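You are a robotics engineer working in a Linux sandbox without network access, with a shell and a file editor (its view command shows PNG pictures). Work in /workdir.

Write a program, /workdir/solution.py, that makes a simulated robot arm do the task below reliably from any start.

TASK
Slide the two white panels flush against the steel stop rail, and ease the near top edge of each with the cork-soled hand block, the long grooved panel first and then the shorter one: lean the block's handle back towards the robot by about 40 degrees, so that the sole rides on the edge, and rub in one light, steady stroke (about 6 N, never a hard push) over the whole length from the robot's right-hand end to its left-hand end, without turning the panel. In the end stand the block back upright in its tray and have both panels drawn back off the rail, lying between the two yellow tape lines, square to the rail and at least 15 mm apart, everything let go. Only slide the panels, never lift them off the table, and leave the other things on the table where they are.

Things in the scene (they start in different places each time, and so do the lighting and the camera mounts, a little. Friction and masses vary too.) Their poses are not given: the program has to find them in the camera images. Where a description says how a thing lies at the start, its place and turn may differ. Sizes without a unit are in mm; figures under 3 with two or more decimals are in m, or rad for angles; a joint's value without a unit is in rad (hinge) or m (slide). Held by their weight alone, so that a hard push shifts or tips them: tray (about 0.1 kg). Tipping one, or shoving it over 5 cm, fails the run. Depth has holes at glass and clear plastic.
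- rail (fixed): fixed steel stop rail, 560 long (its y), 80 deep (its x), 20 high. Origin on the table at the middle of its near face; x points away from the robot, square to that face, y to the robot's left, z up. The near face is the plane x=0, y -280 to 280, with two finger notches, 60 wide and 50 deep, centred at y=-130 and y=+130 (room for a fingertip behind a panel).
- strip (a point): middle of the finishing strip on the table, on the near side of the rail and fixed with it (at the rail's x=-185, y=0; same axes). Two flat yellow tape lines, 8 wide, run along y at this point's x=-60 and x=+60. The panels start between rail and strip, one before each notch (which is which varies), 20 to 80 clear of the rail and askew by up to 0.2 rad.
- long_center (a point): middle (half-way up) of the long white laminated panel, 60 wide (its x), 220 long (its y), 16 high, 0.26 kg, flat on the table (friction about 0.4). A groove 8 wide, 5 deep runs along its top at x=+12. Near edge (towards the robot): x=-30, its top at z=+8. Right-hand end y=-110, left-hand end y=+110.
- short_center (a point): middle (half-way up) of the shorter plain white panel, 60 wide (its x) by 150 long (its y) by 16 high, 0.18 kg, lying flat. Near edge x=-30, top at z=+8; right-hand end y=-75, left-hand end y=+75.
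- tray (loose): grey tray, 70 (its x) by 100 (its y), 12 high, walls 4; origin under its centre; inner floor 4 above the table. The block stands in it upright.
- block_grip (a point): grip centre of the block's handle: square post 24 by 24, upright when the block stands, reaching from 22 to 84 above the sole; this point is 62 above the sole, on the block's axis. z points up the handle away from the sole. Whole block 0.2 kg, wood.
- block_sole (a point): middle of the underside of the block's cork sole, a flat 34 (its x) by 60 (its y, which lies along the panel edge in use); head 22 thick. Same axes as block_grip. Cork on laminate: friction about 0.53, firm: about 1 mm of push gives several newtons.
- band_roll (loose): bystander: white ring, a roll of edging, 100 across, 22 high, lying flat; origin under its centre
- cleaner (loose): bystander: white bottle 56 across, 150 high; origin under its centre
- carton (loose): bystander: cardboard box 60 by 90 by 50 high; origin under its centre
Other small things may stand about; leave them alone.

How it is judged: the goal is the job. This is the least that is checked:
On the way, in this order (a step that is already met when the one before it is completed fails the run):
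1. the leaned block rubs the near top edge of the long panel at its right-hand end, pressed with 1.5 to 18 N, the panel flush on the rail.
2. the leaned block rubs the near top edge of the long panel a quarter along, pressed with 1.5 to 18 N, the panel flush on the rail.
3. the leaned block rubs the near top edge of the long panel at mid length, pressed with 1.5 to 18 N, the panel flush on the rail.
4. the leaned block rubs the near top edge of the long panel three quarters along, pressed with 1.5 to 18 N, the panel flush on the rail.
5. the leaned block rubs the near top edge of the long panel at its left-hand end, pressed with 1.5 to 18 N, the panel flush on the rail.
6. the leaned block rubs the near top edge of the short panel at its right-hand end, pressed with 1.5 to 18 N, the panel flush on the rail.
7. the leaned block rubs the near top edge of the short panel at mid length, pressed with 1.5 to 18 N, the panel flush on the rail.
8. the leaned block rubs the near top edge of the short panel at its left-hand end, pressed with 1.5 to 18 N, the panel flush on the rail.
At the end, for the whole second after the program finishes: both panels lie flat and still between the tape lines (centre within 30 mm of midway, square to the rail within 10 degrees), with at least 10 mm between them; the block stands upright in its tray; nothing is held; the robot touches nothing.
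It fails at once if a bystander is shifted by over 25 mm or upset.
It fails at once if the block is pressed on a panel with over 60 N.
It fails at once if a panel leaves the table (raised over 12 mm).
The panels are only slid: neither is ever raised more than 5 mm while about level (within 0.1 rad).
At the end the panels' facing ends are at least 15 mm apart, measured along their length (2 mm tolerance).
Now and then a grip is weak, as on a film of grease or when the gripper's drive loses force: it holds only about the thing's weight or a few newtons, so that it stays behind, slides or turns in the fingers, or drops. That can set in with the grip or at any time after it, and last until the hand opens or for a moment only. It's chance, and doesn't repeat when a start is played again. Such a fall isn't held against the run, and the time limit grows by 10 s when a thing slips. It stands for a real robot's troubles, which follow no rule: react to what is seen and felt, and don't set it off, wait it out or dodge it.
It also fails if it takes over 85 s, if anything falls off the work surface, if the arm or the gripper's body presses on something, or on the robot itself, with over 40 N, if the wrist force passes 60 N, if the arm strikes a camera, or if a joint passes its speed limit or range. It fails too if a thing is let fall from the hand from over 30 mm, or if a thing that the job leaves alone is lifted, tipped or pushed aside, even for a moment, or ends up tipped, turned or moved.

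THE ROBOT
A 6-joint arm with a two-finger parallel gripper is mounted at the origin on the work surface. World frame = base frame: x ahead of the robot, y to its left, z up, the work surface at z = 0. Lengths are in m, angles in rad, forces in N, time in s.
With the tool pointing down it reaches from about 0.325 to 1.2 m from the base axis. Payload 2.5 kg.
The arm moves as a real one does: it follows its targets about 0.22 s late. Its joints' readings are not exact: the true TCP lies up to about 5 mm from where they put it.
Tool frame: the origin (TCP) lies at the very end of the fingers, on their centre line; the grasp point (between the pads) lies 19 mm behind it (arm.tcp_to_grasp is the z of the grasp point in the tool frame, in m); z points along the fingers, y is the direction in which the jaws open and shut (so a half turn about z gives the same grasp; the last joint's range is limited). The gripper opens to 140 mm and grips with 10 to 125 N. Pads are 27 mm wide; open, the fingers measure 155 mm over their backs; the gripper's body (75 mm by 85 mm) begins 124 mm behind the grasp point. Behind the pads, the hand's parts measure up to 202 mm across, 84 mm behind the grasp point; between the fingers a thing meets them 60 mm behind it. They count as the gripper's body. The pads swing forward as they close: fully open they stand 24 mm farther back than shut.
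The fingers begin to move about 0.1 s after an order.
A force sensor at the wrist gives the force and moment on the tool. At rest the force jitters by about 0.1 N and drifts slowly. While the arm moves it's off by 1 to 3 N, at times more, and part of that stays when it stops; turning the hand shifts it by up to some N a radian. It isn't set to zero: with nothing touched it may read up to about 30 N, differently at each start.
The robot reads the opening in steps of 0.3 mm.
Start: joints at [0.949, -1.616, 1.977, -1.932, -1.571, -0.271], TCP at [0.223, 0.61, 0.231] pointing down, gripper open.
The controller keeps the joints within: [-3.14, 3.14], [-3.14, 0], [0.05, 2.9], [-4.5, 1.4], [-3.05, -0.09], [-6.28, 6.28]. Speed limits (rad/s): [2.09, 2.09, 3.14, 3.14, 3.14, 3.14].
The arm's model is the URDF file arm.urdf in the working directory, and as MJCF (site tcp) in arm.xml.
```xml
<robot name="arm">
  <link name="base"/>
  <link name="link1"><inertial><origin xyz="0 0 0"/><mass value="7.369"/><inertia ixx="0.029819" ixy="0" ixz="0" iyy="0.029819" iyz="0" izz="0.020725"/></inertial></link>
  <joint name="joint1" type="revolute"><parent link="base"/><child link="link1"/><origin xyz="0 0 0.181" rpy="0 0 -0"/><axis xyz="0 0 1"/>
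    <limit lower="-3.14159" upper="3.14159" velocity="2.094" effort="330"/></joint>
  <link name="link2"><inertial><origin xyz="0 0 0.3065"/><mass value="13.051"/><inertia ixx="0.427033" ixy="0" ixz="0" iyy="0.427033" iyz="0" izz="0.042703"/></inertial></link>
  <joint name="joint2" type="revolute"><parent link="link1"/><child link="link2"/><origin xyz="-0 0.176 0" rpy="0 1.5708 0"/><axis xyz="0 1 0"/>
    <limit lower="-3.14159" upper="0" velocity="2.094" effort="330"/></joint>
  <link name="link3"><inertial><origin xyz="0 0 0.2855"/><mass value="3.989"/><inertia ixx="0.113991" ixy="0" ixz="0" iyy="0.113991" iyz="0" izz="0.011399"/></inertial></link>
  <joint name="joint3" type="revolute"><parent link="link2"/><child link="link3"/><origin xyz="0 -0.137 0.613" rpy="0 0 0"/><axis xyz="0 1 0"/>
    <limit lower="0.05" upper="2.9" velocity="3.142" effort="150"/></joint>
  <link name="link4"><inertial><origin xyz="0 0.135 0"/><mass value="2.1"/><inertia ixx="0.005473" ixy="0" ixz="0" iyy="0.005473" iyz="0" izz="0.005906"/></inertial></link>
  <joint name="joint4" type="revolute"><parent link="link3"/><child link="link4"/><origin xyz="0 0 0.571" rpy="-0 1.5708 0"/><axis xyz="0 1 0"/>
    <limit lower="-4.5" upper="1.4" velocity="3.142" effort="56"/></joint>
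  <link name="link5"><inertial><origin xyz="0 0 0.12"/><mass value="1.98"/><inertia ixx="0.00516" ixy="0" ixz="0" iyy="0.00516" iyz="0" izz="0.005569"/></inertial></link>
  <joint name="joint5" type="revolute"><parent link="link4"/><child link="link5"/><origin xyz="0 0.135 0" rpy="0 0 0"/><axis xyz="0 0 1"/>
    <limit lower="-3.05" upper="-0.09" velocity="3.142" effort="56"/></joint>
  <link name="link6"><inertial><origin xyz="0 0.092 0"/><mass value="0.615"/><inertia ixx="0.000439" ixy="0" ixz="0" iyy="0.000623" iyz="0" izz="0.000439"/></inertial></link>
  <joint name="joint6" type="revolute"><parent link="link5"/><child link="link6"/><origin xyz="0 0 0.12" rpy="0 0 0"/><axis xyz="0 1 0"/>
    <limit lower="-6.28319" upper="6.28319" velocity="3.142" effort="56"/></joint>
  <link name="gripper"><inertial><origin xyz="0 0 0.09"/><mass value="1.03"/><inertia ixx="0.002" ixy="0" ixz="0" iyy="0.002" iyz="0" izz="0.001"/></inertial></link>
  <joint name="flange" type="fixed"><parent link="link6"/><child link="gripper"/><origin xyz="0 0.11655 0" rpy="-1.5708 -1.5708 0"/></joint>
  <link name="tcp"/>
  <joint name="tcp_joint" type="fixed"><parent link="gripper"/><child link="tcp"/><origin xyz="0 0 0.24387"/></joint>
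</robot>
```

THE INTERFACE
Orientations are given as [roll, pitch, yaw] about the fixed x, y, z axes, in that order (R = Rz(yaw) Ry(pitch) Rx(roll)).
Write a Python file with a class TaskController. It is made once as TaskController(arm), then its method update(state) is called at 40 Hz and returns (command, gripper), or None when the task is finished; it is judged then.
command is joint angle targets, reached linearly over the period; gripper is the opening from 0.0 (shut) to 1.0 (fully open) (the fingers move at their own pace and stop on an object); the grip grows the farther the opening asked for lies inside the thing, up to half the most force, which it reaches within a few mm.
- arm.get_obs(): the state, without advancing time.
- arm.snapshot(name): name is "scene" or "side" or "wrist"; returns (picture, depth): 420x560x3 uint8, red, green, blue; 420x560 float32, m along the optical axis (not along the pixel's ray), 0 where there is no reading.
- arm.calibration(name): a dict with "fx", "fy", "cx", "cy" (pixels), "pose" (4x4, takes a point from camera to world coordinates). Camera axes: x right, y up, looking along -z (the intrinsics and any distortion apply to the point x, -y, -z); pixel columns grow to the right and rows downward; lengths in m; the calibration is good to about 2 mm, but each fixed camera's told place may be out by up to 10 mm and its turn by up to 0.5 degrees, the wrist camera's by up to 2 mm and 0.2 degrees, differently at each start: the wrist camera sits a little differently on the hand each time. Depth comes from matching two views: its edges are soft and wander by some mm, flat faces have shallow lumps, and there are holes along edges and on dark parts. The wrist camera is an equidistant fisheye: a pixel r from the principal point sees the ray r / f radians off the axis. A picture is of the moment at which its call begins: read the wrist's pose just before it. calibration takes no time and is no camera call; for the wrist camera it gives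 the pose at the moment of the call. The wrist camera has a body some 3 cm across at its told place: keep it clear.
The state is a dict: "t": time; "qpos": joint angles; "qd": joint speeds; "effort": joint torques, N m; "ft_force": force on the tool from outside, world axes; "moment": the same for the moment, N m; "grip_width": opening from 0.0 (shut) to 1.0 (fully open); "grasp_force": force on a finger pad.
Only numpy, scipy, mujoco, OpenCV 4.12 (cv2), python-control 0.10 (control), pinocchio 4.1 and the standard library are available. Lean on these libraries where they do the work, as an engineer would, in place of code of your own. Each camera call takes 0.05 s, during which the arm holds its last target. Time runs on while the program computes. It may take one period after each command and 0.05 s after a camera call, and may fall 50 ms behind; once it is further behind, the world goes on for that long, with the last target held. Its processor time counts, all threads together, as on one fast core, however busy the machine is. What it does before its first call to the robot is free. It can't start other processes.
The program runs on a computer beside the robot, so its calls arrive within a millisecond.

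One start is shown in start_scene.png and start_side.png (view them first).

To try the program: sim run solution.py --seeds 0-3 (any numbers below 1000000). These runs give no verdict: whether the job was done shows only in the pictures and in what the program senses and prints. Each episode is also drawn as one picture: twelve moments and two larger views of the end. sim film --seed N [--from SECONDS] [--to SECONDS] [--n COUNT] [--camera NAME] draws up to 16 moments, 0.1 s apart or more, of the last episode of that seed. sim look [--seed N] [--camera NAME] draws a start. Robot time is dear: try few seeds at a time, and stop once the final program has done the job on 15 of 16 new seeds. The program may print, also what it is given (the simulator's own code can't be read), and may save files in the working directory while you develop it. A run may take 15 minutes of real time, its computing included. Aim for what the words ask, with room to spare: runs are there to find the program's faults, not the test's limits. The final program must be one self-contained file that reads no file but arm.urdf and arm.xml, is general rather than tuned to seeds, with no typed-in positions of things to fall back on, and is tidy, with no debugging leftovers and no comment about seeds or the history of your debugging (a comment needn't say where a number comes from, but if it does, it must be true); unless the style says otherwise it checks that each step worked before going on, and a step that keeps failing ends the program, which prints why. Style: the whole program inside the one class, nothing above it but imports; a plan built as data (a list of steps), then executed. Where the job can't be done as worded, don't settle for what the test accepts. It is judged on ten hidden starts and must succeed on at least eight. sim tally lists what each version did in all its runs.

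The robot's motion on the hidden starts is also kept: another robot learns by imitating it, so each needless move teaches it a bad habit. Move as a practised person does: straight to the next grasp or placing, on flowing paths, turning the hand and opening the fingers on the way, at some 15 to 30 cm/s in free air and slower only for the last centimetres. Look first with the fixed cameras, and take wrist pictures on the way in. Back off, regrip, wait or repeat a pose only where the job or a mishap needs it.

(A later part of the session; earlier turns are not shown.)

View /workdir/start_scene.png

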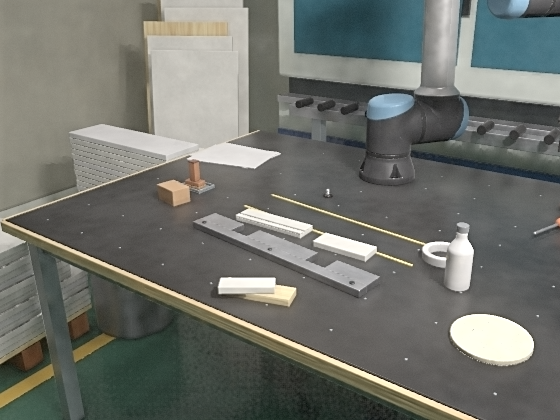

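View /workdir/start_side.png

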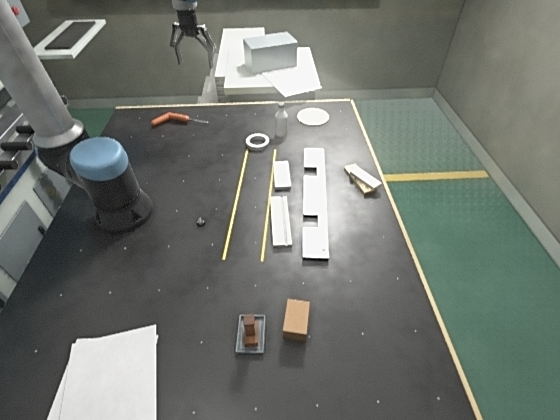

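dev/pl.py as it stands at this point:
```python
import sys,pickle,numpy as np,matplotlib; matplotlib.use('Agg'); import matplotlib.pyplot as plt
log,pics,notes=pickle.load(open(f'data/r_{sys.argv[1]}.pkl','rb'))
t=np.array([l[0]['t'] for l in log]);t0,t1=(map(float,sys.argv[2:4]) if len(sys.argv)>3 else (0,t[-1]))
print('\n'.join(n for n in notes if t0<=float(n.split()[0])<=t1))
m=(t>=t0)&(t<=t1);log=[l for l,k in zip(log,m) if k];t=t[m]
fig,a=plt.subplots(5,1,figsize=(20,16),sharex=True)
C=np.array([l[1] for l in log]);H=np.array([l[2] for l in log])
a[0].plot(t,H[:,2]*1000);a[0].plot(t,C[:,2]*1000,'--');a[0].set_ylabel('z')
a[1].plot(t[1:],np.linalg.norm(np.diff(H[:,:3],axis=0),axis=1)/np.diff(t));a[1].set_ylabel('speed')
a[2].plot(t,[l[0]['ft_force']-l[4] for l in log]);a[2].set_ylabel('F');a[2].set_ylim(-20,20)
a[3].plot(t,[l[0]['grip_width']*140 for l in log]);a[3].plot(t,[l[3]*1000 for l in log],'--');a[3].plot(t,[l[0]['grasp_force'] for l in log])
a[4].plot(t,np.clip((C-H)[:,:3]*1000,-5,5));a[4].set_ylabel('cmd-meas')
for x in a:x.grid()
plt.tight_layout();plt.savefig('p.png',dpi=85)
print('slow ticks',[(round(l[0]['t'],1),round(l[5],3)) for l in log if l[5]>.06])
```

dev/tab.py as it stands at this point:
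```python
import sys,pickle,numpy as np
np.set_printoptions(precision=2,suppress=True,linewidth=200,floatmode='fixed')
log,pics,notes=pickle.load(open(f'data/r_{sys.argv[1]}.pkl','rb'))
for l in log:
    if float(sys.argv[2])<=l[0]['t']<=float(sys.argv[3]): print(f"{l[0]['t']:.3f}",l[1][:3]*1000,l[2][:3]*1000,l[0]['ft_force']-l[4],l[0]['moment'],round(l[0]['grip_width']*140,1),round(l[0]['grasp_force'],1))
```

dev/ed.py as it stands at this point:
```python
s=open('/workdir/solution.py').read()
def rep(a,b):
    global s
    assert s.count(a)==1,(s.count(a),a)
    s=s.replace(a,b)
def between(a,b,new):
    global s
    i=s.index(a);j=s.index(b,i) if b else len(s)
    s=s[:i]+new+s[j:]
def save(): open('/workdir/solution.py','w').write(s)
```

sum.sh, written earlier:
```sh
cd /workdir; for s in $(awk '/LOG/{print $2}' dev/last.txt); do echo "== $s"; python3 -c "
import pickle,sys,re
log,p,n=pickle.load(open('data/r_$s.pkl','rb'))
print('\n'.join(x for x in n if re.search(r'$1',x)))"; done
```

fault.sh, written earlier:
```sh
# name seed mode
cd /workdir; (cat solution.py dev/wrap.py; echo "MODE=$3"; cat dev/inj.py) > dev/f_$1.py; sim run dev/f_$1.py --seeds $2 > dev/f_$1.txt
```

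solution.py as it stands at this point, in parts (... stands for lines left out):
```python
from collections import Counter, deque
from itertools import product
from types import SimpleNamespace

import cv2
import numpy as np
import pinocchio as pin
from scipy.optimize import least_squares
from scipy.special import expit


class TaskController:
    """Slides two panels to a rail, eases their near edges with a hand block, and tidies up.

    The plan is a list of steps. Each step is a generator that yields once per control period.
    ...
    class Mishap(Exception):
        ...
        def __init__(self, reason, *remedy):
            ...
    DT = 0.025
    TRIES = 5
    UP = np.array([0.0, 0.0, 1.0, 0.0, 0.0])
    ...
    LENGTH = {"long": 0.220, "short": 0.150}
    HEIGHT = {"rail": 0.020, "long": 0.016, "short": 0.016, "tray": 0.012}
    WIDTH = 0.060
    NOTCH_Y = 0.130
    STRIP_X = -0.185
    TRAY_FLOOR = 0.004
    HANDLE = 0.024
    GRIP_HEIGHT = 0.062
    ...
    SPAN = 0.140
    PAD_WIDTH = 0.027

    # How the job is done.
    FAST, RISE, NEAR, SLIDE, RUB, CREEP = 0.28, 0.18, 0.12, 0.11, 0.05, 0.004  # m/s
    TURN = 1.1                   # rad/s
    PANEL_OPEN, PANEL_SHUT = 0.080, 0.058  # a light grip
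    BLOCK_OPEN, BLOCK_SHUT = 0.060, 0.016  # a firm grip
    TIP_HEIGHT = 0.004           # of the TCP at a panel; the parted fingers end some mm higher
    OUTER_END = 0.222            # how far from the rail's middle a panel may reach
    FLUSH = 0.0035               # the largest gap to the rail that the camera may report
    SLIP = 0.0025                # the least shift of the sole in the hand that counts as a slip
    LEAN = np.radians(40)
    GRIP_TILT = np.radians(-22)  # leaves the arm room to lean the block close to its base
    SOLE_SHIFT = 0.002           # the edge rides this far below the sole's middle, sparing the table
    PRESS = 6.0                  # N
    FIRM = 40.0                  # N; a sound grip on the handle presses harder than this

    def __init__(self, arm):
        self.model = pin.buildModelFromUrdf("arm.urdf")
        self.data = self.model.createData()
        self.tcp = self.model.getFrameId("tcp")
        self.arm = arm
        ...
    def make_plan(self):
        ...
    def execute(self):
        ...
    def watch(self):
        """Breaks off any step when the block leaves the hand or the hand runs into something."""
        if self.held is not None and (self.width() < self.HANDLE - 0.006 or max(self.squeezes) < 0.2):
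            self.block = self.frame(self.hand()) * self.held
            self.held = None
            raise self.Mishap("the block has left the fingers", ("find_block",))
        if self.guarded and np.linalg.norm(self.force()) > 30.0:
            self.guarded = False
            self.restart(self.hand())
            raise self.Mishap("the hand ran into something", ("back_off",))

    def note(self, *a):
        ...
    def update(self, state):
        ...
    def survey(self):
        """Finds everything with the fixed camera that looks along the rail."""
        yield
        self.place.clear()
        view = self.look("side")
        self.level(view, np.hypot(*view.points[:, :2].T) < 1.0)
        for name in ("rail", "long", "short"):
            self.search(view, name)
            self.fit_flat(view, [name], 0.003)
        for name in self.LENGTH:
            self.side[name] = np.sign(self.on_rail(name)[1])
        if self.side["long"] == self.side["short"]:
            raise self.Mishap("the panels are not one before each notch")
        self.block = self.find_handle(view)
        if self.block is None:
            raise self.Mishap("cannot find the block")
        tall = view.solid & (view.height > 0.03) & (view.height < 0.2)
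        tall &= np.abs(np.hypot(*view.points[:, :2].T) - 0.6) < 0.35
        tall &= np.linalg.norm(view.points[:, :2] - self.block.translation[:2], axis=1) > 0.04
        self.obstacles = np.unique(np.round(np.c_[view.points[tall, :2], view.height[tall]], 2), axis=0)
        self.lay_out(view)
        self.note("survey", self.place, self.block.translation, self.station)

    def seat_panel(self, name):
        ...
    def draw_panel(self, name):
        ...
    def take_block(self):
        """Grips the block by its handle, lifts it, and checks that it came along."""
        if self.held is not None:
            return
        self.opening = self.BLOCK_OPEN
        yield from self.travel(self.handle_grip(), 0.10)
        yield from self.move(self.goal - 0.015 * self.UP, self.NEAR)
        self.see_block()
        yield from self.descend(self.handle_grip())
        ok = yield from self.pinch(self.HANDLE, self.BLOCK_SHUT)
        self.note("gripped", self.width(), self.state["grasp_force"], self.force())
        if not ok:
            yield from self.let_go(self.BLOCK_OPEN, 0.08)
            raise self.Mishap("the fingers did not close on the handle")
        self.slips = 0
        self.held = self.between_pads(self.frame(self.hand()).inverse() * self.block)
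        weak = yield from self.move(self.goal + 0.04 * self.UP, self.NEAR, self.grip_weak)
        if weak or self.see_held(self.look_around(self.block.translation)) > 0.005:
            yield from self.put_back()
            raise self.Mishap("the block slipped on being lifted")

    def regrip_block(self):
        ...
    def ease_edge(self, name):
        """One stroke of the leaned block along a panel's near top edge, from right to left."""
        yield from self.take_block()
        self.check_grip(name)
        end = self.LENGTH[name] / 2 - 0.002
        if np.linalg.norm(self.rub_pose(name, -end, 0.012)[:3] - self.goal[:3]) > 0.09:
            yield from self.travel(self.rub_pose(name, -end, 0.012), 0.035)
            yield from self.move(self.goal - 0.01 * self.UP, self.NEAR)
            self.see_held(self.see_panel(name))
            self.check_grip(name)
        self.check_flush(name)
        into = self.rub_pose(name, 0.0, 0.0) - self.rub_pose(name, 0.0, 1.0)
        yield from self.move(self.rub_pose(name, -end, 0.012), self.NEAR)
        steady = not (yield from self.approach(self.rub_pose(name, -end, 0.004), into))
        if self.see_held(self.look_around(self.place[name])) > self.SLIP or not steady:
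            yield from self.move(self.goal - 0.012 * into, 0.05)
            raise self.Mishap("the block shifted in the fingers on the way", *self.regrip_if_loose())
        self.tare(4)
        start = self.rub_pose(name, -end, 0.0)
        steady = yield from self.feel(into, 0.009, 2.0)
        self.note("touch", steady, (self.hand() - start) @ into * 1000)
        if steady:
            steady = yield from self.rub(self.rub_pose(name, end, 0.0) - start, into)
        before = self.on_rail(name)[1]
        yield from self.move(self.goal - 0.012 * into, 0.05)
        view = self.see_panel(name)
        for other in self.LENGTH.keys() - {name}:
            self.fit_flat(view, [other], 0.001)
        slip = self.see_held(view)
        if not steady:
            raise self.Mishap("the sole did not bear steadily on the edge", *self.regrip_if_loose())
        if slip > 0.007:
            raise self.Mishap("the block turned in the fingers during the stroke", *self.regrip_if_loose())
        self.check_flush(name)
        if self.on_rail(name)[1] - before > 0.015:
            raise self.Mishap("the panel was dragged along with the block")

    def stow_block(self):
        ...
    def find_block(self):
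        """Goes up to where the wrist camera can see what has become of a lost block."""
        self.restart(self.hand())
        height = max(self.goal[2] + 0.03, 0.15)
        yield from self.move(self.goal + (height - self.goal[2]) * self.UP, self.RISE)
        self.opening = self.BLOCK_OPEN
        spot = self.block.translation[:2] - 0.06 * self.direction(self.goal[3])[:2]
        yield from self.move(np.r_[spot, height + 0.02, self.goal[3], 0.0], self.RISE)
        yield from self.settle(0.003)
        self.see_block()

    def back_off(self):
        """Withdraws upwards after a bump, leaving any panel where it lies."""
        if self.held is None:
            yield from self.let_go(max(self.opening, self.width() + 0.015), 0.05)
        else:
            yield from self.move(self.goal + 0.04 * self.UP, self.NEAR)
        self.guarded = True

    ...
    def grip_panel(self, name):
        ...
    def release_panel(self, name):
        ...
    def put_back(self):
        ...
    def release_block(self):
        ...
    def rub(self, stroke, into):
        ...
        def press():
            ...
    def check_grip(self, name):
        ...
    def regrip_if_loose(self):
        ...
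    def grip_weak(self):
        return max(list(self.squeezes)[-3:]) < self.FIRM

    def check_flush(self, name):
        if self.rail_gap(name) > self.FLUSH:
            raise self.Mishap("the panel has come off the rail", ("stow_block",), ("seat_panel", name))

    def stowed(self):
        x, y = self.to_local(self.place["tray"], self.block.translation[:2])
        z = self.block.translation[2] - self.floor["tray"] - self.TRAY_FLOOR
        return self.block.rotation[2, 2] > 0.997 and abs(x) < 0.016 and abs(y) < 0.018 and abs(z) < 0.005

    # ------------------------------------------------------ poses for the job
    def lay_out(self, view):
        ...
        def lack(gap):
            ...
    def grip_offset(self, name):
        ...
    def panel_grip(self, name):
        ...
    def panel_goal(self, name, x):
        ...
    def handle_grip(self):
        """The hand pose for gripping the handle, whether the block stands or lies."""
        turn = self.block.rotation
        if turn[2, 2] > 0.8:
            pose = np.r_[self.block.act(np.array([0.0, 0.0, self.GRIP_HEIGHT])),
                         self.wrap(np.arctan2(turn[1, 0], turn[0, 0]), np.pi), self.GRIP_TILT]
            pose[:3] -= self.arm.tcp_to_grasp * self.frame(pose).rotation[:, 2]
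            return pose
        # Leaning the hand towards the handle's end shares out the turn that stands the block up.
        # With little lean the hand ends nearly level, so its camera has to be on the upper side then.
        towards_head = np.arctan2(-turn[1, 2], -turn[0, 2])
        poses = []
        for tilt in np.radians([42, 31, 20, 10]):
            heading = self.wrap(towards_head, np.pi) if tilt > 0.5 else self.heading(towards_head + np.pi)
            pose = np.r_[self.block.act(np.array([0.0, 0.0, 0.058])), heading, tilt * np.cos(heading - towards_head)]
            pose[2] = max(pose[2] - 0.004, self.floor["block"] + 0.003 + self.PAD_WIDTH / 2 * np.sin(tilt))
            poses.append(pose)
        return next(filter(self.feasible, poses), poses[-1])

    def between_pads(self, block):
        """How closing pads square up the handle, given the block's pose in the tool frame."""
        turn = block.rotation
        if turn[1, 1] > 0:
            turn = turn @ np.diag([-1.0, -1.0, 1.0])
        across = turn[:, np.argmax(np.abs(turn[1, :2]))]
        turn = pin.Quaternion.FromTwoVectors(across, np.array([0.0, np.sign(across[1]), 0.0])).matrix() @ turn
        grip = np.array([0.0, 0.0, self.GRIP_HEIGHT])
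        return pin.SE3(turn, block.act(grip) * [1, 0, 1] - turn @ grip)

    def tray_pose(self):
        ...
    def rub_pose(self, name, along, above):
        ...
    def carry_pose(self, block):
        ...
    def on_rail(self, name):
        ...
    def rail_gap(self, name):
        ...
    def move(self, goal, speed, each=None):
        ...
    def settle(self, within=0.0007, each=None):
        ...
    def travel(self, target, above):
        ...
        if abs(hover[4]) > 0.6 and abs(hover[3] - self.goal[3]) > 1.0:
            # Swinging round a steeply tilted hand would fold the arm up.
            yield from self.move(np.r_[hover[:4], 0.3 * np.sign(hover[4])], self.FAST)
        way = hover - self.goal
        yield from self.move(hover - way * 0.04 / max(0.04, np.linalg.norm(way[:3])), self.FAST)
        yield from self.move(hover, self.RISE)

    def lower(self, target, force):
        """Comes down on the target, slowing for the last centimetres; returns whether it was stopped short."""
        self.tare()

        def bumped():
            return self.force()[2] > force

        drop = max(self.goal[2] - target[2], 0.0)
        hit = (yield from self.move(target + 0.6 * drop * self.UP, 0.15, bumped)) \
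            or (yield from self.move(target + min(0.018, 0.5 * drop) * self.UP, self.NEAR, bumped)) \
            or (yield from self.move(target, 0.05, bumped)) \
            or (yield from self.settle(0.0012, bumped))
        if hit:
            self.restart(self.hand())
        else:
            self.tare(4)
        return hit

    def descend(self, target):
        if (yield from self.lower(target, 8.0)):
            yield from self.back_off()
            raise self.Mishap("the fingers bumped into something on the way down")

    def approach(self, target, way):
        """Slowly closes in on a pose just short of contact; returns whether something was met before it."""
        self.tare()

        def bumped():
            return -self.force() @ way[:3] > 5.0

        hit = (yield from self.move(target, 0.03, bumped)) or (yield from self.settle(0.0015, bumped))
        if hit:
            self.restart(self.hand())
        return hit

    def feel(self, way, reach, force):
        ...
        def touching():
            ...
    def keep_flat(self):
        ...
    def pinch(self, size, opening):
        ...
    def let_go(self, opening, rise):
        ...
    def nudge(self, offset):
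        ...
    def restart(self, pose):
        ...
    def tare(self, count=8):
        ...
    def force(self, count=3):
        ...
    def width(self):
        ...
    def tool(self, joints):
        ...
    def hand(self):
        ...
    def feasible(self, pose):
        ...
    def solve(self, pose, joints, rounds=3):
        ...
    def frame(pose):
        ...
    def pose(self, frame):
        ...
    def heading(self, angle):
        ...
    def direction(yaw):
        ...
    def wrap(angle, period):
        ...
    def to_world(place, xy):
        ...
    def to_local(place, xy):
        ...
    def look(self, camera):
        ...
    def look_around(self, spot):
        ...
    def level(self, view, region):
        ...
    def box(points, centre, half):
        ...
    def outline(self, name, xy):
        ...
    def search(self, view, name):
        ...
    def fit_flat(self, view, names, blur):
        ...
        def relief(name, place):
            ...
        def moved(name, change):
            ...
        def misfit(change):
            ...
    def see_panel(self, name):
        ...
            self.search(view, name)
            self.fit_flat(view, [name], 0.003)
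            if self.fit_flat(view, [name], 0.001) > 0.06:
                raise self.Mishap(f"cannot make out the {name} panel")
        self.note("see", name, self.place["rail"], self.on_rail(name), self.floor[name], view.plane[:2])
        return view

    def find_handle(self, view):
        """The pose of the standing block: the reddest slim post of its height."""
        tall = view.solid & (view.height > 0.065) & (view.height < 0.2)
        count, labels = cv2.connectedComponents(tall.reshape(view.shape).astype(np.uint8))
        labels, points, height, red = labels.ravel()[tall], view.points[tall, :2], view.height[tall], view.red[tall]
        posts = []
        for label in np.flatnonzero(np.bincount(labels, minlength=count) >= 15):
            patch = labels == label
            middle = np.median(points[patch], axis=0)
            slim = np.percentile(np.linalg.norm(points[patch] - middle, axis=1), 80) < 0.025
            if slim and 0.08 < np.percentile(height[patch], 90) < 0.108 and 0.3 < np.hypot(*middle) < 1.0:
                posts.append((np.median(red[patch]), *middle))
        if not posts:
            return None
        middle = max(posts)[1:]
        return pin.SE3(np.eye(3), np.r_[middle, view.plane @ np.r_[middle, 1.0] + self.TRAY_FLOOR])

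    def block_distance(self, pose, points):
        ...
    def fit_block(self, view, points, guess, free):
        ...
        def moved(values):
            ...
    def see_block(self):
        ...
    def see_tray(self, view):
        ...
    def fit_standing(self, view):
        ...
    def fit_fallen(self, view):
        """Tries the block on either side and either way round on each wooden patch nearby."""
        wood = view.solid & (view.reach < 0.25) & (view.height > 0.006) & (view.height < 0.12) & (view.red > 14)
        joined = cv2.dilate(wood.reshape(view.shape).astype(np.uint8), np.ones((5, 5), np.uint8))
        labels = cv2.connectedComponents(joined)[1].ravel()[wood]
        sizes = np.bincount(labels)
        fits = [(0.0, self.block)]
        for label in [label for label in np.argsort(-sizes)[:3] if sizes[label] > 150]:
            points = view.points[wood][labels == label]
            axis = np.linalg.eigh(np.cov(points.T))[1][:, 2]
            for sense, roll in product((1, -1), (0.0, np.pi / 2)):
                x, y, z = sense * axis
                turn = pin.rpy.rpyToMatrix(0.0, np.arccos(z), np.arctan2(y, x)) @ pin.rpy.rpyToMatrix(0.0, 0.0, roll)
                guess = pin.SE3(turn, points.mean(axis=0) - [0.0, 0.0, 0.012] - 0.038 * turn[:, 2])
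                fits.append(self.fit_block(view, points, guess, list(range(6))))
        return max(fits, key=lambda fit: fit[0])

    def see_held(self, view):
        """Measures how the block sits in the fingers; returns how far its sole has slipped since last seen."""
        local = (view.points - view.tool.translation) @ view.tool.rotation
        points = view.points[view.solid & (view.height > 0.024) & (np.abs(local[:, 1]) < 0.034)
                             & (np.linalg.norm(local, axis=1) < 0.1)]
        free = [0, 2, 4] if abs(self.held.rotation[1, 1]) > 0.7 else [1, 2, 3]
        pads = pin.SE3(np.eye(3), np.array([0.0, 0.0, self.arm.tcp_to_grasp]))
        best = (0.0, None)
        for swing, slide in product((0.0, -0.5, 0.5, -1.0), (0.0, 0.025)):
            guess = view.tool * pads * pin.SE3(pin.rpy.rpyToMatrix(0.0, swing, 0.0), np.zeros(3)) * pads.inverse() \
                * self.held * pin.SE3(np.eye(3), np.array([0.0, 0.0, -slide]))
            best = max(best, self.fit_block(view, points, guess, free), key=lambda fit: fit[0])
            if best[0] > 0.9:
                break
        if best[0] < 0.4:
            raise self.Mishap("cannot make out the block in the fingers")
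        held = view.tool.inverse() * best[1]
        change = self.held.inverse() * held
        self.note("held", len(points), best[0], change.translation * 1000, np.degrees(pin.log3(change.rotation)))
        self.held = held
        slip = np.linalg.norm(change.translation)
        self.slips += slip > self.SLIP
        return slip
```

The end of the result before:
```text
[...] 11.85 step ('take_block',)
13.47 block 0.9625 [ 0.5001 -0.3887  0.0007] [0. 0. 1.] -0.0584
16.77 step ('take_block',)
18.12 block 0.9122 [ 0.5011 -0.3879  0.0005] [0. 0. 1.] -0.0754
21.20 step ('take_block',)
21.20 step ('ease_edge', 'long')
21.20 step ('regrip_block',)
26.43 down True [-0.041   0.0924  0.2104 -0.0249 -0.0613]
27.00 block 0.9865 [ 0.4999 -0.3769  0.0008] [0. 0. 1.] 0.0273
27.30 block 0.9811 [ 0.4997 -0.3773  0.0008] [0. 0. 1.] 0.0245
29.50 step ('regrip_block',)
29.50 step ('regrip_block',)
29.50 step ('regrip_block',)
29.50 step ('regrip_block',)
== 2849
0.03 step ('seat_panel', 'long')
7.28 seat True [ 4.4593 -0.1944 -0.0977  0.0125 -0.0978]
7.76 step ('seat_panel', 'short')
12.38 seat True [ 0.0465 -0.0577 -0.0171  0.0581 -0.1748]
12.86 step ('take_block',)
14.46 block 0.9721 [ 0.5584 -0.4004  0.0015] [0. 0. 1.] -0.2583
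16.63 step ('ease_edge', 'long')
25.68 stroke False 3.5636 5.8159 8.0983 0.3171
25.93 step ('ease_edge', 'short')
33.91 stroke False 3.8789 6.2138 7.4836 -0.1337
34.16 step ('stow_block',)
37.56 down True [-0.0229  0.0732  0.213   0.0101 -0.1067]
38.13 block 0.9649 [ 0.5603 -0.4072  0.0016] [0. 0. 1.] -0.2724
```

```bash
cd /workdir; python3 dev/pl.py 7421 15 22 | grep -v tray; python3 dev/tab.py 7421 15.2 16.7 | awk 'NR%2'; sim film --seed 18 --from 34.3 --to 35.85 --n 12 --camera wrist; python3 -c "
import pickle,cv2,numpy as np
log,pics,notes=pickle.load(open(f'data/r_7421.pkl','rb'))
o=[p[1][0][...,::-1] for p in pics if 15<p[3]['t']][:9]
o=(o+o)[:9]
cv2.imwrite('m.png',np.vstack([np.hstack(o[i:i+3]) for i in range(0,9,3)]))"
```

View /workdir/m.png

View /workdir/pics/part_3_18.png

```text
15.30 gripped 0.0224 60.7954 [0.0179 0.7626 4.6797]
15.68 held 2331 0.4653 [86.0097  0.     26.5977] [ -0.     -73.9888   0.    ]
16.38 step ('back_off',)
16.77 step ('take_block',)
18.12 block 0.9122 [ 0.5011 -0.3879  0.0005] [0. 0. 1.] -0.0754
20.60 gripped 0.0224 60.7337 [0.015  0.7257 5.4262]
20.95 held 2312 0.4534 [86.3497 -0.     22.1187] [ -0.     -73.4871   0.    ]
21.20 step ('take_block',)
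21.20 step ('ease_edge', 'long')
21.20 step ('regrip_block',)
slow ticks [(15.7, 0.162), (20.9, 0.155), (21.2, 0.118)]
15.200 [ 493.04 -388.25   45.26] [ 493.11 -388.34   45.44] [ 0.57 -0.53  1.49] [-0.08 -0.56  0.35] 23.2 34.1
15.250 [ 493.04 -388.25   45.26] [ 493.18 -388.42   45.53] [0.08 1.03 4.42] [ 0.32 -0.06  0.20] 22.4 60.8
15.300 [ 493.04 -388.25   45.29] [ 493.19 -388.43   45.55] [-0.03  0.81  4.76] [ 0.30 -0.03  0.18] 22.4 60.8
15.350 [ 493.04 -388.25   45.72] [ 493.19 -388.42   45.54] [0.01 0.81 4.97] [0.32 0.01 0.20] 22.4 60.8
15.400 [ 493.04 -388.25   47.33] [ 493.20 -388.43   45.53] [0.64 0.54 4.29] [ 0.18 -0.17  0.21] 22.4 61.1
15.450 [ 493.04 -388.25   50.62] [ 493.07 -388.27   45.40] [-0.01 -0.03 -0.78] [ 0.02 -0.71  0.30] 23.9 0.8
15.500 [ 493.02 -388.24   45.46] [ 492.97 -388.19   45.63] [-0.12 -0.52 -0.59] [-0.10 -0.65  0.32] 23.9 0.2
15.550 [ 493.02 -388.24   45.46] [ 492.96 -388.21   46.38] [-0.29 -0.03  0.38] [-0.09 -0.55  0.33] 23.9 0.2
15.600 [ 493.02 -388.24   45.46] [ 493.09 -388.31   46.67] [-0.14  0.16  0.60] [ 0.08 -0.48  0.27] 23.9 0.4
15.650 [ 493.02 -388.24   45.46] [ 493.09 -388.32   46.50] [ 0.19 -0.07  1.32] [ 0.05 -0.47  0.29] 23.9 0.4
15.750 [ 493.07 -388.32   46.17] [ 493.05 -388.31   45.98] [ 0.00 -0.00  0.94] [-0.01 -0.48  0.31] 23.9 0.4
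15.800 [ 493.07 -388.32   45.09] [ 493.04 -388.28   45.82] [-0.00 -0.23  0.91] [-0.08 -0.50  0.31] 23.9 0.4
15.850 [ 493.07 -388.32   42.41] [ 493.04 -388.30   45.84] [-0.10 -0.31 -0.38] [-0.07 -0.61  0.32] 23.9 0.3
15.900 [ 493.07 -388.32   38.47] [ 493.06 -388.32   45.77] [-0.29  0.41  1.27] [ 0.11 -0.41  0.25] 23.9 0.4
15.950 [ 493.07 -388.32   34.37] [ 493.11 -388.36   45.28] [0.01 0.80 1.65] [ 0.32 -0.43  0.17] 23.9 0.4
16.000 [ 493.07 -388.32   31.04] [ 493.18 -388.37   43.98] [0.08 1.59 1.95] [ 0.43 -0.44  0.11] 23.9 0.6
16.050 [ 493.07 -388.32   28.48] [ 493.23 -388.39   41.88] [-0.27  1.19  1.59] [ 0.42 -0.44  0.12] 23.9 0.6
16.100 [ 493.07 -388.32   26.17] [ 493.21 -388.37   39.16] [0.21 0.36 0.50] [ 0.34 -0.47  0.17] 23.9 0.6
16.150 [ 493.07 -388.32   24.04] [ 493.15 -388.36   36.26] [0.25 0.37 1.18] [ 0.25 -0.46  0.20] 23.9 0.5
16.200 [ 493.07 -388.32   22.38] [ 493.12 -388.33   33.44] [0.05 0.73 0.73] [ 0.22 -0.46  0.21] 23.9 0.6
16.250 [ 493.07 -388.32   21.40] [ 493.11 -388.33   30.79] [0.22 0.67 0.61] [ 0.21 -0.45  0.23] 23.9 0.6
16.300 [ 493.07 -388.32   21.03] [ 493.09 -388.30   28.36] [ 0.18 -0.09  0.40] [ 0.19 -0.44  0.23] 23.9 0.6
16.350 [ 493.15 -388.46   26.56] [ 493.15 -388.46   26.56] [-3.59 13.40 44.21] [ 4.66  6.25 -1.28] 23.9 22.2
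16.400 [ 493.39 -388.72   26.32] [ 493.57 -389.05   26.14] [-7.19 15.36 63.28] [ 5.69  9.67 -1.57] 23.9 31.5
16.450 [ 493.39 -388.72   26.32] [ 493.84 -389.45   26.19] [-7.13 12.09 52.34] [ 4.51  8.29 -1.12] 23.9 30.1
16.500 [ 493.39 -388.72   26.53] [ 494.01 -389.93   26.36] [ 0.16 -4.28 18.36] [-1.09  1.81  0.76] 33.8 9.0
16.550 [ 493.39 -388.72   27.88] [ 493.99 -389.68   26.17] [-0.07 -0.99  2.58] [-0.40 -0.30  0.47] 46.4 1.3
16.600 [ 493.39 -388.72   31.41] [ 493.58 -389.00   25.86] [-0.09  0.14 -0.12] [ 0.06 -0.56  0.29] 58.2 0.0
16.650 [ 493.39 -388.72   37.40] [ 493.35 -388.70   26.07] [ 0.26 -0.10 -0.38] [ 0.03 -0.57  0.30] 60.0 0.0
16.700 [ 493.39 -388.72   45.10] [ 493.28 -388.62   27.00] [ 0.04  0.22 -0.35] [ 0.01 -0.58  0.29] 60.0 0.0
picture: /workdir/pics/part_3_18.png
```

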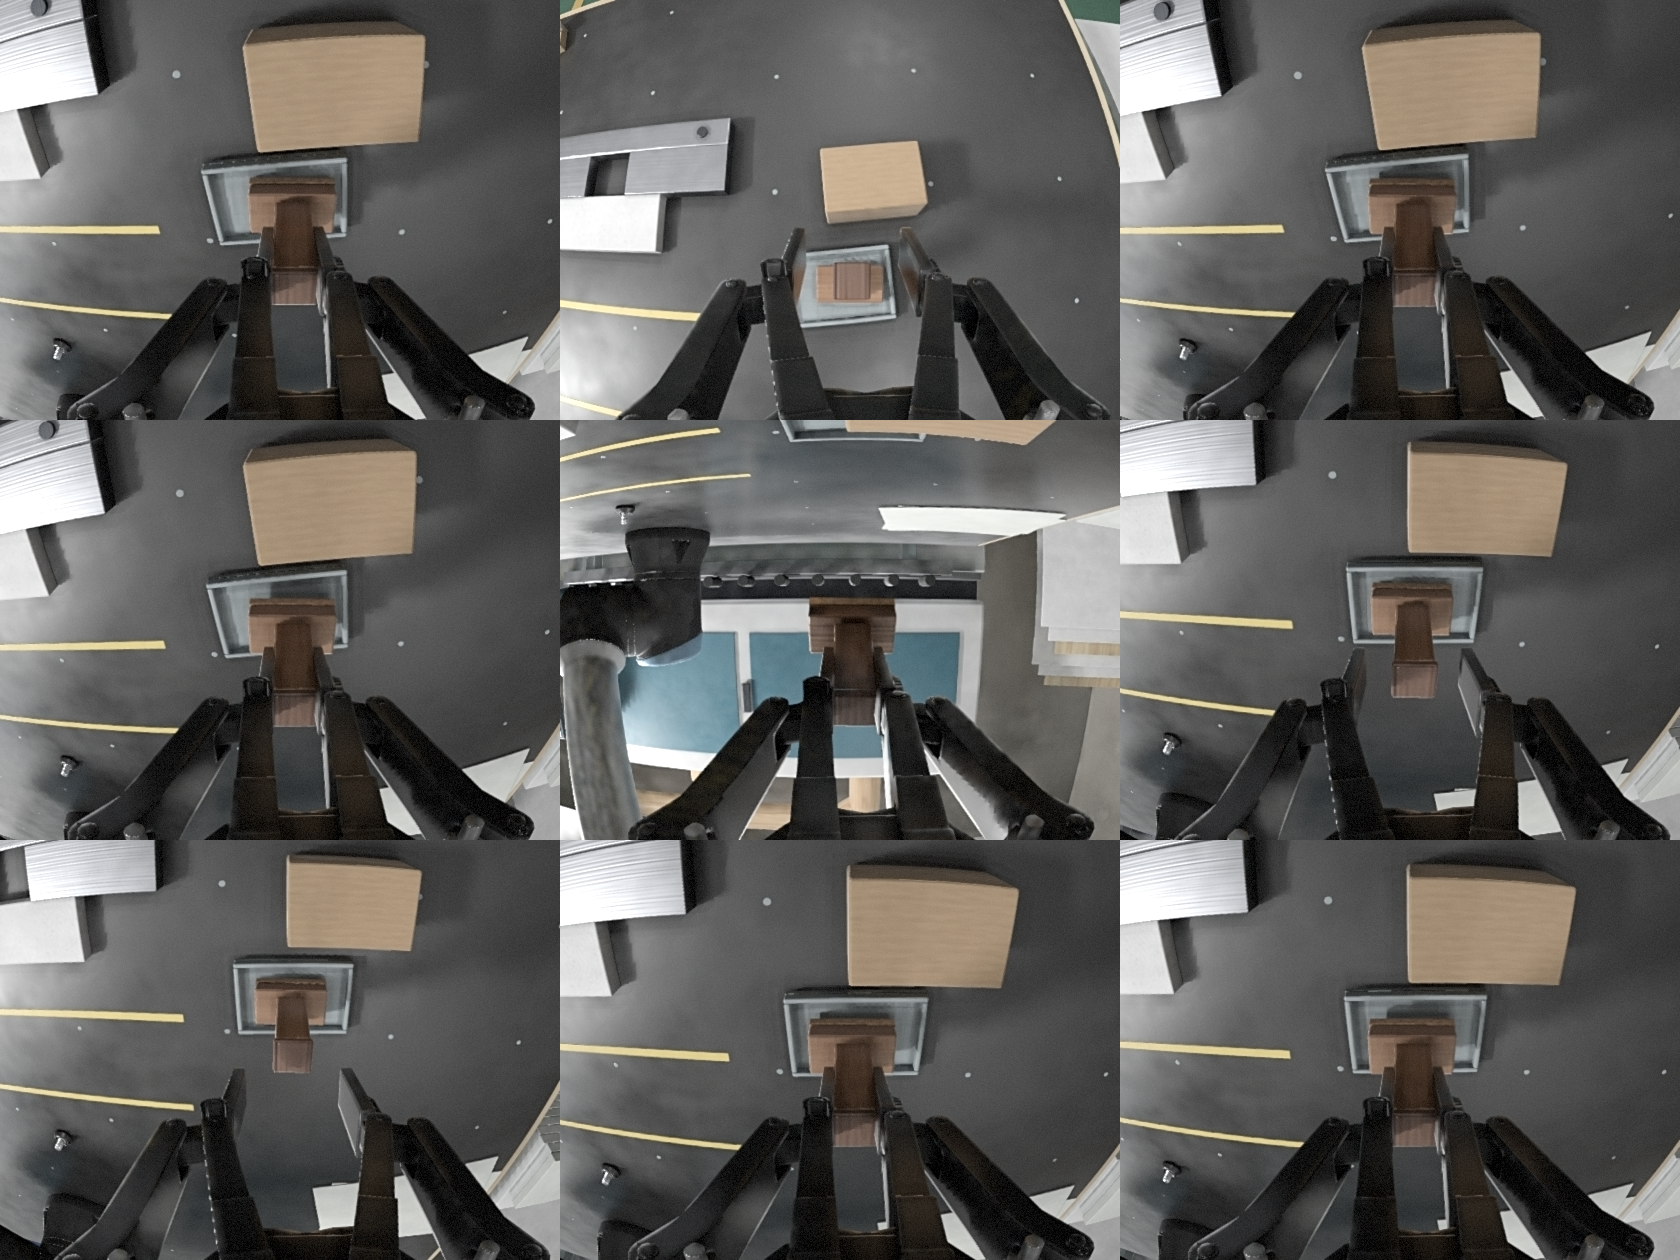

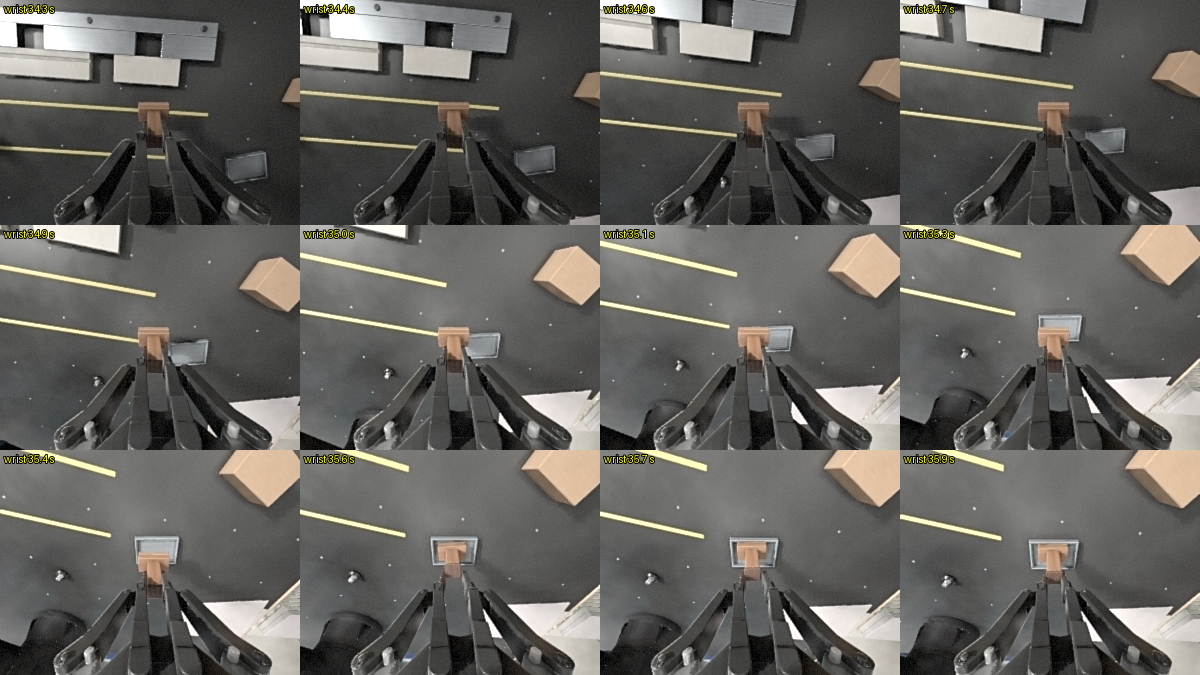

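```bash
cd /workdir/dev; python3 - <<'E'
from ed import *
import ed
rep("from scipy.special","from scipy.spatial import cKDTree\nfrom scipy.special")
between("    def see_held",'        held = view.tool.inverse()','''    def see_held(self, view):
        """Measures how the block sits in the fingers; returns how far its sole has slipped since last seen."""
        local = (view.points - view.tool.translation) @ view.tool.rotation
        points = self.without_obstacles(view, view.solid & (view.height > 0.024) & (np.abs(local[:, 1]) < 0.034)
                                        & (np.linalg.norm(local, axis=1) < 0.1))
        points = view.points[points]
        free = [0, 2, 4] if abs(self.held.rotation[1, 1]) > 0.7 else [1, 2, 3]
        pads = pin.SE3(np.eye(3), np.array([0.0, 0.0, self.arm.tcp_to_grasp]))
        best = (0.0, None)
        for swing, slide in product((0.0, -0.5, 0.5, -1.0), (0.0, 0.025)):
            guess = view.tool * pads * pin.SE3(pin.rpy.rpyToMatrix(0.0, swing, 0.0), np.zeros(3)) * pads.inverse() \\
                * self.held * pin.SE3(np.eye(3), np.array([0.0, 0.0, -slide]))
            near = self.block_distance(guess, points) < 0.02
            share, pose = self.fit_block(view, points[near], guess, free)
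            if self.block_distance(pose, view.tool.translation) < 0.014 and share * near.sum() > best[0]:
                best = (share * near.sum(), pose)
            if best[0] > 0.9 * len(points):
                break
        if best[0] < 120:
            raise self.Mishap("cannot make out the block in the fingers", ("pause",))
''')
rep('''        points = self.without_obstacles(view, view.solid & (view.height > 0.024) & (np.abs(local[:, 1]) < 0.034)
                                        & (np.linalg.norm(local, axis=1) < 0.1))
        points = view.points[points]
''','''        close = (np.abs(local[:, 1]) < 0.034) & (np.linalg.norm(local, axis=1) < 0.1)
        points = view.points[self.without_obstacles(view, view.solid & (view.height > 0.024) & close)]
''')
rep('''    def find_handle(''','''    def without_obstacles(self, view, mask):
        """Takes out of a mask the points that belong to the tall things seen at the start."""
        tops = self.obstacles[np.argsort(-self.obstacles[:, 2])]
        tops = tops[np.unique(tops[:, :2], axis=0, return_index=True)[1]]
        distance, nearest = cKDTree(np.vstack([tops[:, :2], [0.0, 0.0]])).query(view.points[mask, :2])
        kept = mask.copy()
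        kept[mask] = (distance > 0.015) | (view.height[mask] > np.r_[tops[:, 2], 0.0][nearest] + 0.015)
        return kept

    def find_handle(''')
rep('''        tops = self.obstacles[np.argsort(-self.obstacles[:, 2])]
        tops = tops[np.unique(tops[:, :2], axis=0, return_index=True)[1]]
        distance, nearest = cKDTree(np.vstack([tops[:, :2], [0.0, 0.0]])).query(view.points[mask, :2])
''','''        distance, nearest = cKDTree(self.obstacles[:, :2]).query(view.points[mask, :2])
''')
rep("np.r_[tops[:, 2], 0.0][nearest]","self.obstacles[nearest, 2]")
between("        tall = view.solid & (view.height > 0.03)","        self.lay_out(view)",'''        self.map_obstacles(view)
''')
rep('''    def without_obstacles(''','''    def map_obstacles(self, view):
        """Lists x, y and height, on a centimetre grid, of whatever stands taller than the work."""
        tall = view.solid & (view.height > 0.03) & (view.height < 0.2)
        tall &= np.abs(np.hypot(*view.points[:, :2].T) - 0.6) < 0.35
        tall &= np.linalg.norm(view.points[:, :2] - self.block.translation[:2], axis=1) > 0.04
        cells = np.c_[np.round(view.points[tall, :2], 2), view.height[tall]]
        cells = np.vstack([[0.0, 0.0, 0.2], cells[np.argsort(-cells[:, 2])]])  # the first is the robot's own base
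        self.obstacles = cells[np.unique(cells[:, :2], axis=0, return_index=True)[1]]

    def without_obstacles(''')
rep('''        joined = cv2.dilate(wood''','''        wood = self.without_obstacles(view, wood)
        joined = cv2.dilate(wood''')
rep("(view.reach < 0.25)","(view.reach < 0.3)")
between("    def lower(self","    def descend",'''    def guarded_way(self, way, force, legs, within):
        """Runs legs (goal, speed) that close in on something; returns whether the hand was stopped short.

        A grip on the block that changes on the way ends the step: the sole is no longer where it was seen.
        """
        self.tare()
        firm = self.state["grasp_force"] > self.FIRM

        def bumped():
            if self.held is not None and firm != (self.state["grasp_force"] > self.FIRM):
                self.restart(self.hand() - 0.004 * way)
                raise self.Mishap("the grip changed on the way down", ("pause",))
            return -self.force() @ way[:3] > force

        hit = False
        for goal, speed in legs:
            hit = hit or (yield from self.move(goal, speed, bumped))
        hit = hit or (yield from self.settle(within, bumped))
        if hit:
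            self.restart(self.hand() - 0.001 * way)
        else:
            self.tare(4)
        return hit

    def lower(self, target, force):
        """Comes down on the target, slowing for the last centimetres; returns whether it was stopped short."""
        drop = max(self.goal[2] - target[2], 0.0)
        pace = 1.0 if self.held is None else 0.7
        legs = [(target + 0.6 * drop * self.UP, 0.15 * pace),
                (target + min(0.018, 0.5 * drop) * self.UP, self.NEAR * pace),
                (target, 0.05 * pace)]
        return (yield from self.guarded_way(-self.UP, force, legs, 0.0012))

''')
between("    def approach(self","    def feel","")
between("        yield from self.move(self.rub_pose(name, -end, 0.012), self.NEAR)","            yield from self.move(self.goal - 0.012 * into",'''        legs = [(self.rub_pose(name, -end, 0.012), self.NEAR), (self.rub_pose(name, -end, 0.0035), 0.03)]
        early = yield from self.guarded_way(into, 6.0, legs, 0.0012)
        if self.see_held(self.look_around(self.place[name])) > self.SLIP or early:
''')
rep("        self.tare(4)\n        start = self.rub_pose","        start = self.rub_pose")
rep('''        self.restart(self.hand())
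        for _ in range(8):
            yield
        self.restart(self.hand())
''','''        self.restart(self.hand())
        yield from self.pause()
''')
rep('''    def back_off(''','''    def pause(self):
        """Lets the arm come to rest."""
        for _ in range(6):
            yield
        yield from self.settle(0.002)

    def back_off(''')
rep("FIRM = 40.0 ","FIRM = 48.0 ")
between("        poses = []\n        for tilt","        return next(filter(self.feasible, poses), poses[-1])",'''        poses = []
        for tilt in np.radians([42, 31, 20, 10]):
            heading = self.wrap(towards_head, np.pi) if tilt > 0.5 else self.heading(towards_head + np.pi)
            spots = [self.block.act(np.array([0.0, 0.0, along])) for along in (0.058, 0.072, 0.046)]
            x, y, z = spot = min(spots, key=lambda spot: self.under_fingers(spot, heading))
            lowest = self.floor["block"] + self.under_fingers(spot, heading) + 0.003
            poses.append(np.array([x, y, max(z - 0.004, lowest + self.PAD_WIDTH / 2 * np.sin(tilt)),
                                   heading, tilt * np.cos(heading - towards_head)]))
''')
rep('''    def between_pads(''','''    def under_fingers(self, spot, heading):
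        """The height of any flat thing that the fingertips would land on beside a lying handle."""
        tips = list(product((-0.014, 0.0, 0.014), np.array([-1.45, -1.0, 1.0, 1.45]) * self.LYING_OPEN / 2))
        tips = self.to_world(np.r_[spot[:2], heading], tips)
        return max((self.HEIGHT[name] for name, place in self.place.items()
                    if self.outline(name, self.to_local(place, tips)).min() < 0.003), default=0.0)

    def between_pads(''')
rep("    TIP_HEIGHT = ","    LYING_OPEN = 0.040           # around the handle of a fallen block, which may lie beside something\n    TIP_HEIGHT = ")
rep('''        self.opening = self.BLOCK_OPEN
        yield from self.travel(self.handle_grip(), 0.10)''','''        opening = self.opening = self.BLOCK_OPEN if self.standing() else self.LYING_OPEN
        yield from self.travel(self.handle_grip(), 0.10)''')
rep("self.let_go(self.BLOCK_OPEN, 0.08)","self.let_go(opening, 0.08)")
rep("if turn[2, 2] > 0.8:","if self.standing():")
rep('''    def stowed(self''','''    def standing(self):
        return self.block.rotation[2, 2] > 0.8

    def stowed(self''')
rep("yield from self.let_go(max(self.opening, self.width() + 0.015), 0.05)","yield from self.let_go(max(self.opening, self.width() + 0.008), 0.05)")
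ed.save()
E
cd ..
sh dev/fault.sh a 17 "('zzz',3.0,.03,.4)" &
sh dev/fault.sh b 17 "('gripped 0.022',0.0,.02402,None)" &
sh dev/fault.sh c 18 "('stow_block',2.0,.03,.3)" &
sh dev/fault.sh d 19 "(\"'ease_edge', 'long'\",1.7,.03,.1)" & wait; cat dev/f_[abcd].txt | tee dev/last.txt;  sh dev/sum.sh 'block|stroke|down|ease|held'
```

```text
seed 17: ran (50.59 s, 0.49 s of it while the program computed)
  peaks (forces smoothed over 0.04 s; joint_speed as a share of its limit): {'wrist_N': 14.7, 'joint_speed': 0.37}
  printed:
    Done after 49.2 s.
    LOG 7421
seed 17 drawn, picture: /workdir/pics/film_46_17.png
1 run
seed 17: ran (53.69 s, 0.47 s of it while the program computed)
  peaks (forces smoothed over 0.04 s; joint_speed as a share of its limit): {'wrist_N': 14.7, 'joint_speed': 0.35}
  printed:
    16.5 s, take_block: the block slipped on being lifted
    Done after 52.3 s.
    LOG 7421
seed 17 drawn, picture: /workdir/pics/film_49_17.png
1 run
seed 18: ran (57.33 s, 0.42 s of it while the program computed)
  peaks (forces smoothed over 0.04 s; joint_speed as a share of its limit): {'wrist_N': 12.99, 'joint_speed': 0.61}
  printed:
    35.4 s, stow_block: the grip changed on the way down
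    35.7 s, pause: the block has left the fingers
    Done after 56.0 s.
    LOG 3205
seed 18 drawn, picture: /workdir/pics/film_47_18.png
1 run
seed 19: ran (67.49 s, 0.47 s of it while the program computed)
  peaks (forces smoothed over 0.04 s; joint_speed as a share of its limit): {'wrist_N': 10.94, 'joint_speed': 0.57}
  printed:
    18.1 s, ease_edge long: the grip changed on the way down
    18.3 s, pause: the block has left the fingers
    25.0 s, ease_edge long: the block sits badly in the fingers
    Done after 66.1 s.
    LOG 2558
seed 19 drawn, picture: /workdir/pics/film_48_19.png
1 run
== 7421
12.08 step ('take_block',)
13.73 block 0.9694 [ 0.5001 -0.389   0.0006] [0. 0. 1.] -0.0655
15.88 held 1126 1126.0000 [ 0.1356  0.     -0.7667] [-0.     0.591  0.   ]
16.51 step ('take_block',)
16.76 block 0.9867 [ 0.5005 -0.3885  0.0009] [0. 0. 1.] -0.0761
18.96 held 1149 1149.0000 [-0.3917 -0.     -0.116 ] [-0.      0.7328  0.    ]
18.96 step ('ease_edge', 'long')
20.83 held 1313 1313.0000 [-0.1257  0.      0.1121] [-0.      0.1204  0.    ]
22.08 held 1313 1313.0000 [ 0.1409  0.     -0.0491] [-0.     -0.1909  0.    ]
28.28 stroke False 4.2439 6.2165 8.1689 -0.2137
28.53 held 1316 1316.0000 [-0.1118 -0.     -0.0114] [-0.      0.0601  0.    ]
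28.53 step ('ease_edge', 'short')
30.48 held 1300 1300.0000 [-0.0319  0.     -0.0074] [-0.      0.0505  0.    ]
31.46 held 1302 1302.0000 [ 0.0748 -0.      0.0913] [-0.     -0.0993  0.    ]
36.33 stroke False 3.8127 6.4654 8.1072 -0.3689
36.58 held 1271 1271.0000 [-0.05    0.     -0.0547] [-0.      0.1633  0.    ]
36.58 step ('stow_block',)
38.41 held 1306 1306.0000 [ 0.0798  0.     -0.0988] [-0.     -0.1617  0.    ]
40.61 down True [-0.0491  0.0789  0.0187  0.0101 -0.0856]
41.18 block 0.9890 [ 0.4986 -0.3774  0.0009] [0. 0. 1.] 0.0430
== 7421
12.08 step ('take_block',)
13.73 block 0.9694 [ 0.5001 -0.389   0.0006] [0. 0. 1.] -0.0655
15.88 held 1126 1126.0000 [ 0.1356  0.     -0.7667] [-0.     0.591  0.   ]
16.51 step ('take_block',)
16.76 block 0.9867 [ 0.5005 -0.3885  0.0009] [0. 0. 1.] -0.0761
18.96 held 1149 1149.0000 [-0.3917 -0.     -0.116 ] [-0.      0.7328  0.    ]
18.96 step ('ease_edge', 'long')
20.83 held 1313 1313.0000 [-0.1257  0.      0.1121] [-0.      0.1204  0.    ]
22.08 held 1313 1313.0000 [ 0.1409  0.     -0.0491] [-0.     -0.1909  0.    ]
28.28 stroke False 4.2439 6.2165 8.1689 -0.2137
28.53 held 1316 1316.0000 [-0.1118 -0.     -0.0114] [-0.      0.0601  0.    ]
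28.53 step ('ease_edge', 'short')
30.48 held 1300 1300.0000 [-0.0319  0.     -0.0074] [-0.      0.0505  0.    ]
31.46 held 1302 1302.0000 [ 0.0748 -0.      0.0913] [-0.     -0.0993  0.    ]
36.33 stroke False 3.8127 6.4654 8.1072 -0.3689
36.58 held 1271 1271.0000 [-0.05    0.     -0.0547] [-0.      0.1633  0.    ]
36.58 step ('stow_block',)
38.41 held 1306 1306.0000 [ 0.0798  0.     -0.0988] [-0.     -0.1617  0.    ]
40.61 down True [-0.0491  0.0789  0.0187  0.0101 -0.0856]
41.18 block 0.9890 [ 0.4986 -0.3774  0.0009] [0. 0. 1.] 0.0430
== 3205
11.99 step ('take_block',)
13.62 block 0.9560 [ 0.384  -0.3106  0.002 ] [0. 0. 1.] 0.0449
15.84 held 1181 1181.0000 [-0.2625 -0.      0.1511] [-0.      0.5948  0.    ]
15.84 step ('ease_edge', 'long')
17.64 held 1298 1298.0000 [0.035  0.     0.0121] [-0.     -0.0408  0.    ]
18.62 held 1280 1280.0000 [ 0.0149  0.     -0.0314] [-0.     -0.0301  0.    ]
24.82 stroke False 4.2960 6.0392 8.2917 0.0314
25.07 held 1321 1321.0000 [-0.1566  0.      0.0106] [-0.      0.1787 -0.    ]
25.07 step ('ease_edge', 'short')
27.09 held 1261 1261.0000 [0.0193 0.     0.0094] [-0.     -0.0527 -0.    ]
28.17 held 1297 1297.0000 [ 0.0173 -0.      0.0179] [-0.      0.0232 -0.    ]
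33.02 stroke False 4.4343 6.3351 8.1582 -0.2364
33.27 held 1287 1287.0000 [ 0.0392  0.     -0.0574] [-0.     -0.0975 -0.    ]
33.27 step ('stow_block',)
35.09 held 1323 1323.0000 [0.0258 0.     0.0367] [-0.      0.1038 -0.    ]
35.67 step ('find_block',)
36.82 block 1.0000 [ 0.3924 -0.3084  0.026 ] [ 0.968   0.145  -0.2047] -3.0334
37.02 step ('stow_block',)
37.84 block 1.0000 [ 0.3938 -0.308   0.0273] [ 0.9686  0.1397 -0.2058] -3.0077
39.99 held 561 561.0000 [-0.5653  0.      0.336 ] [-0.     -0.1549 -0.    ]
41.84 held 751 751.0000 [-0.2511 -0.     -0.0487] [-0.      0.0503 -0.    ]
44.39 down True [-0.0006  0.0608 -2.0132  0.0282 -0.0192]
44.89 block 0.9747 [ 0.3825 -0.3132  0.0001] [0. 0. 1.] 0.1234
== 2558
12.58 step ('take_block',)
14.11 block 0.9564 [ 0.5338 -0.3936 -0.0007] [0. 0. 1.] -0.1837
16.31 held 1175 1175.0000 [ 0.3548 -0.      0.5549] [-0.      0.1471  0.    ]
16.31 step ('ease_edge', 'long')
17.71 held 1320 1320.0000 [-0.0288  0.      0.0463] [-0.      0.0713  0.    ]
18.31 step ('find_block',)
19.56 block 1.0000 [ 0.5337 -0.0757  0.0131] [-0.9841  0.1618 -0.0727] -0.0952
19.76 step ('ease_edge', 'long')
22.81 block 1.0000 [ 0.5358 -0.0772  0.0129] [-0.9838  0.169  -0.0606] -0.0871
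24.98 held 808 808.0000 [-1.0145 -0.     -0.586 ] [-0.      0.2848 -0.    ]
24.98 step ('regrip_block',)
26.83 held 931 931.0000 [-0.1419  0.     -0.029 ] [-0.      0.1825 -0.    ]
28.16 down True [-0.0199  0.0294  2.2919 -0.037   0.0868]
28.66 block 0.9868 [ 0.5365 -0.4006 -0.0002] [0. 0. 1.] -0.0673
31.73 block 0.9676 [ 0.536  -0.397  -0.0008] [0. 0. 1.] -0.0451
33.91 held 1145 1145.0000 [-0.6471  0.      0.6543] [-0.      0.2613 -0.    ]
33.91 step ('ease_edge', 'long')
35.33 held 1301 1301.0000 [ 0.1449  0.     -0.005 ] [-0.     -0.1746  0.    ]
36.31 held 1311 1311.0000 [-0.1176 -0.      0.0681] [-0.      0.0843  0.    ]
42.53 stroke False 4.0272 6.3518 7.9890 -0.3974
42.78 held 1296 1296.0000 [ 0.0641  0.     -0.0765] [-0.     -0.0082  0.    ]
42.78 step ('ease_edge', 'short')
44.71 held 1317 1317.0000 [ 0.0083 -0.      0.0855] [-0.      0.0175  0.    ]
45.68 held 1338 1338.0000 [-0.0356 -0.     -0.059 ] [-0.     -0.0419  0.    ]
50.86 stroke False 2.1582 6.1219 8.3969 -0.0165
51.11 held 1312 1312.0000 [-0.0642  0.      0.0204] [-0.      0.0509  0.    ]
51.11 step ('stow_block',)
52.51 held 1318 1318.0000 [ 0.0581  0.     -0.004 ] [-0.    -0.022  0.   ]
54.38 down True [ 0.0007  0.0644  0.584  -0.0247 -0.0083]
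54.96 block 0.9892 [ 0.5349 -0.3947 -0.0001] [0. 0. 1.] -0.0467
```

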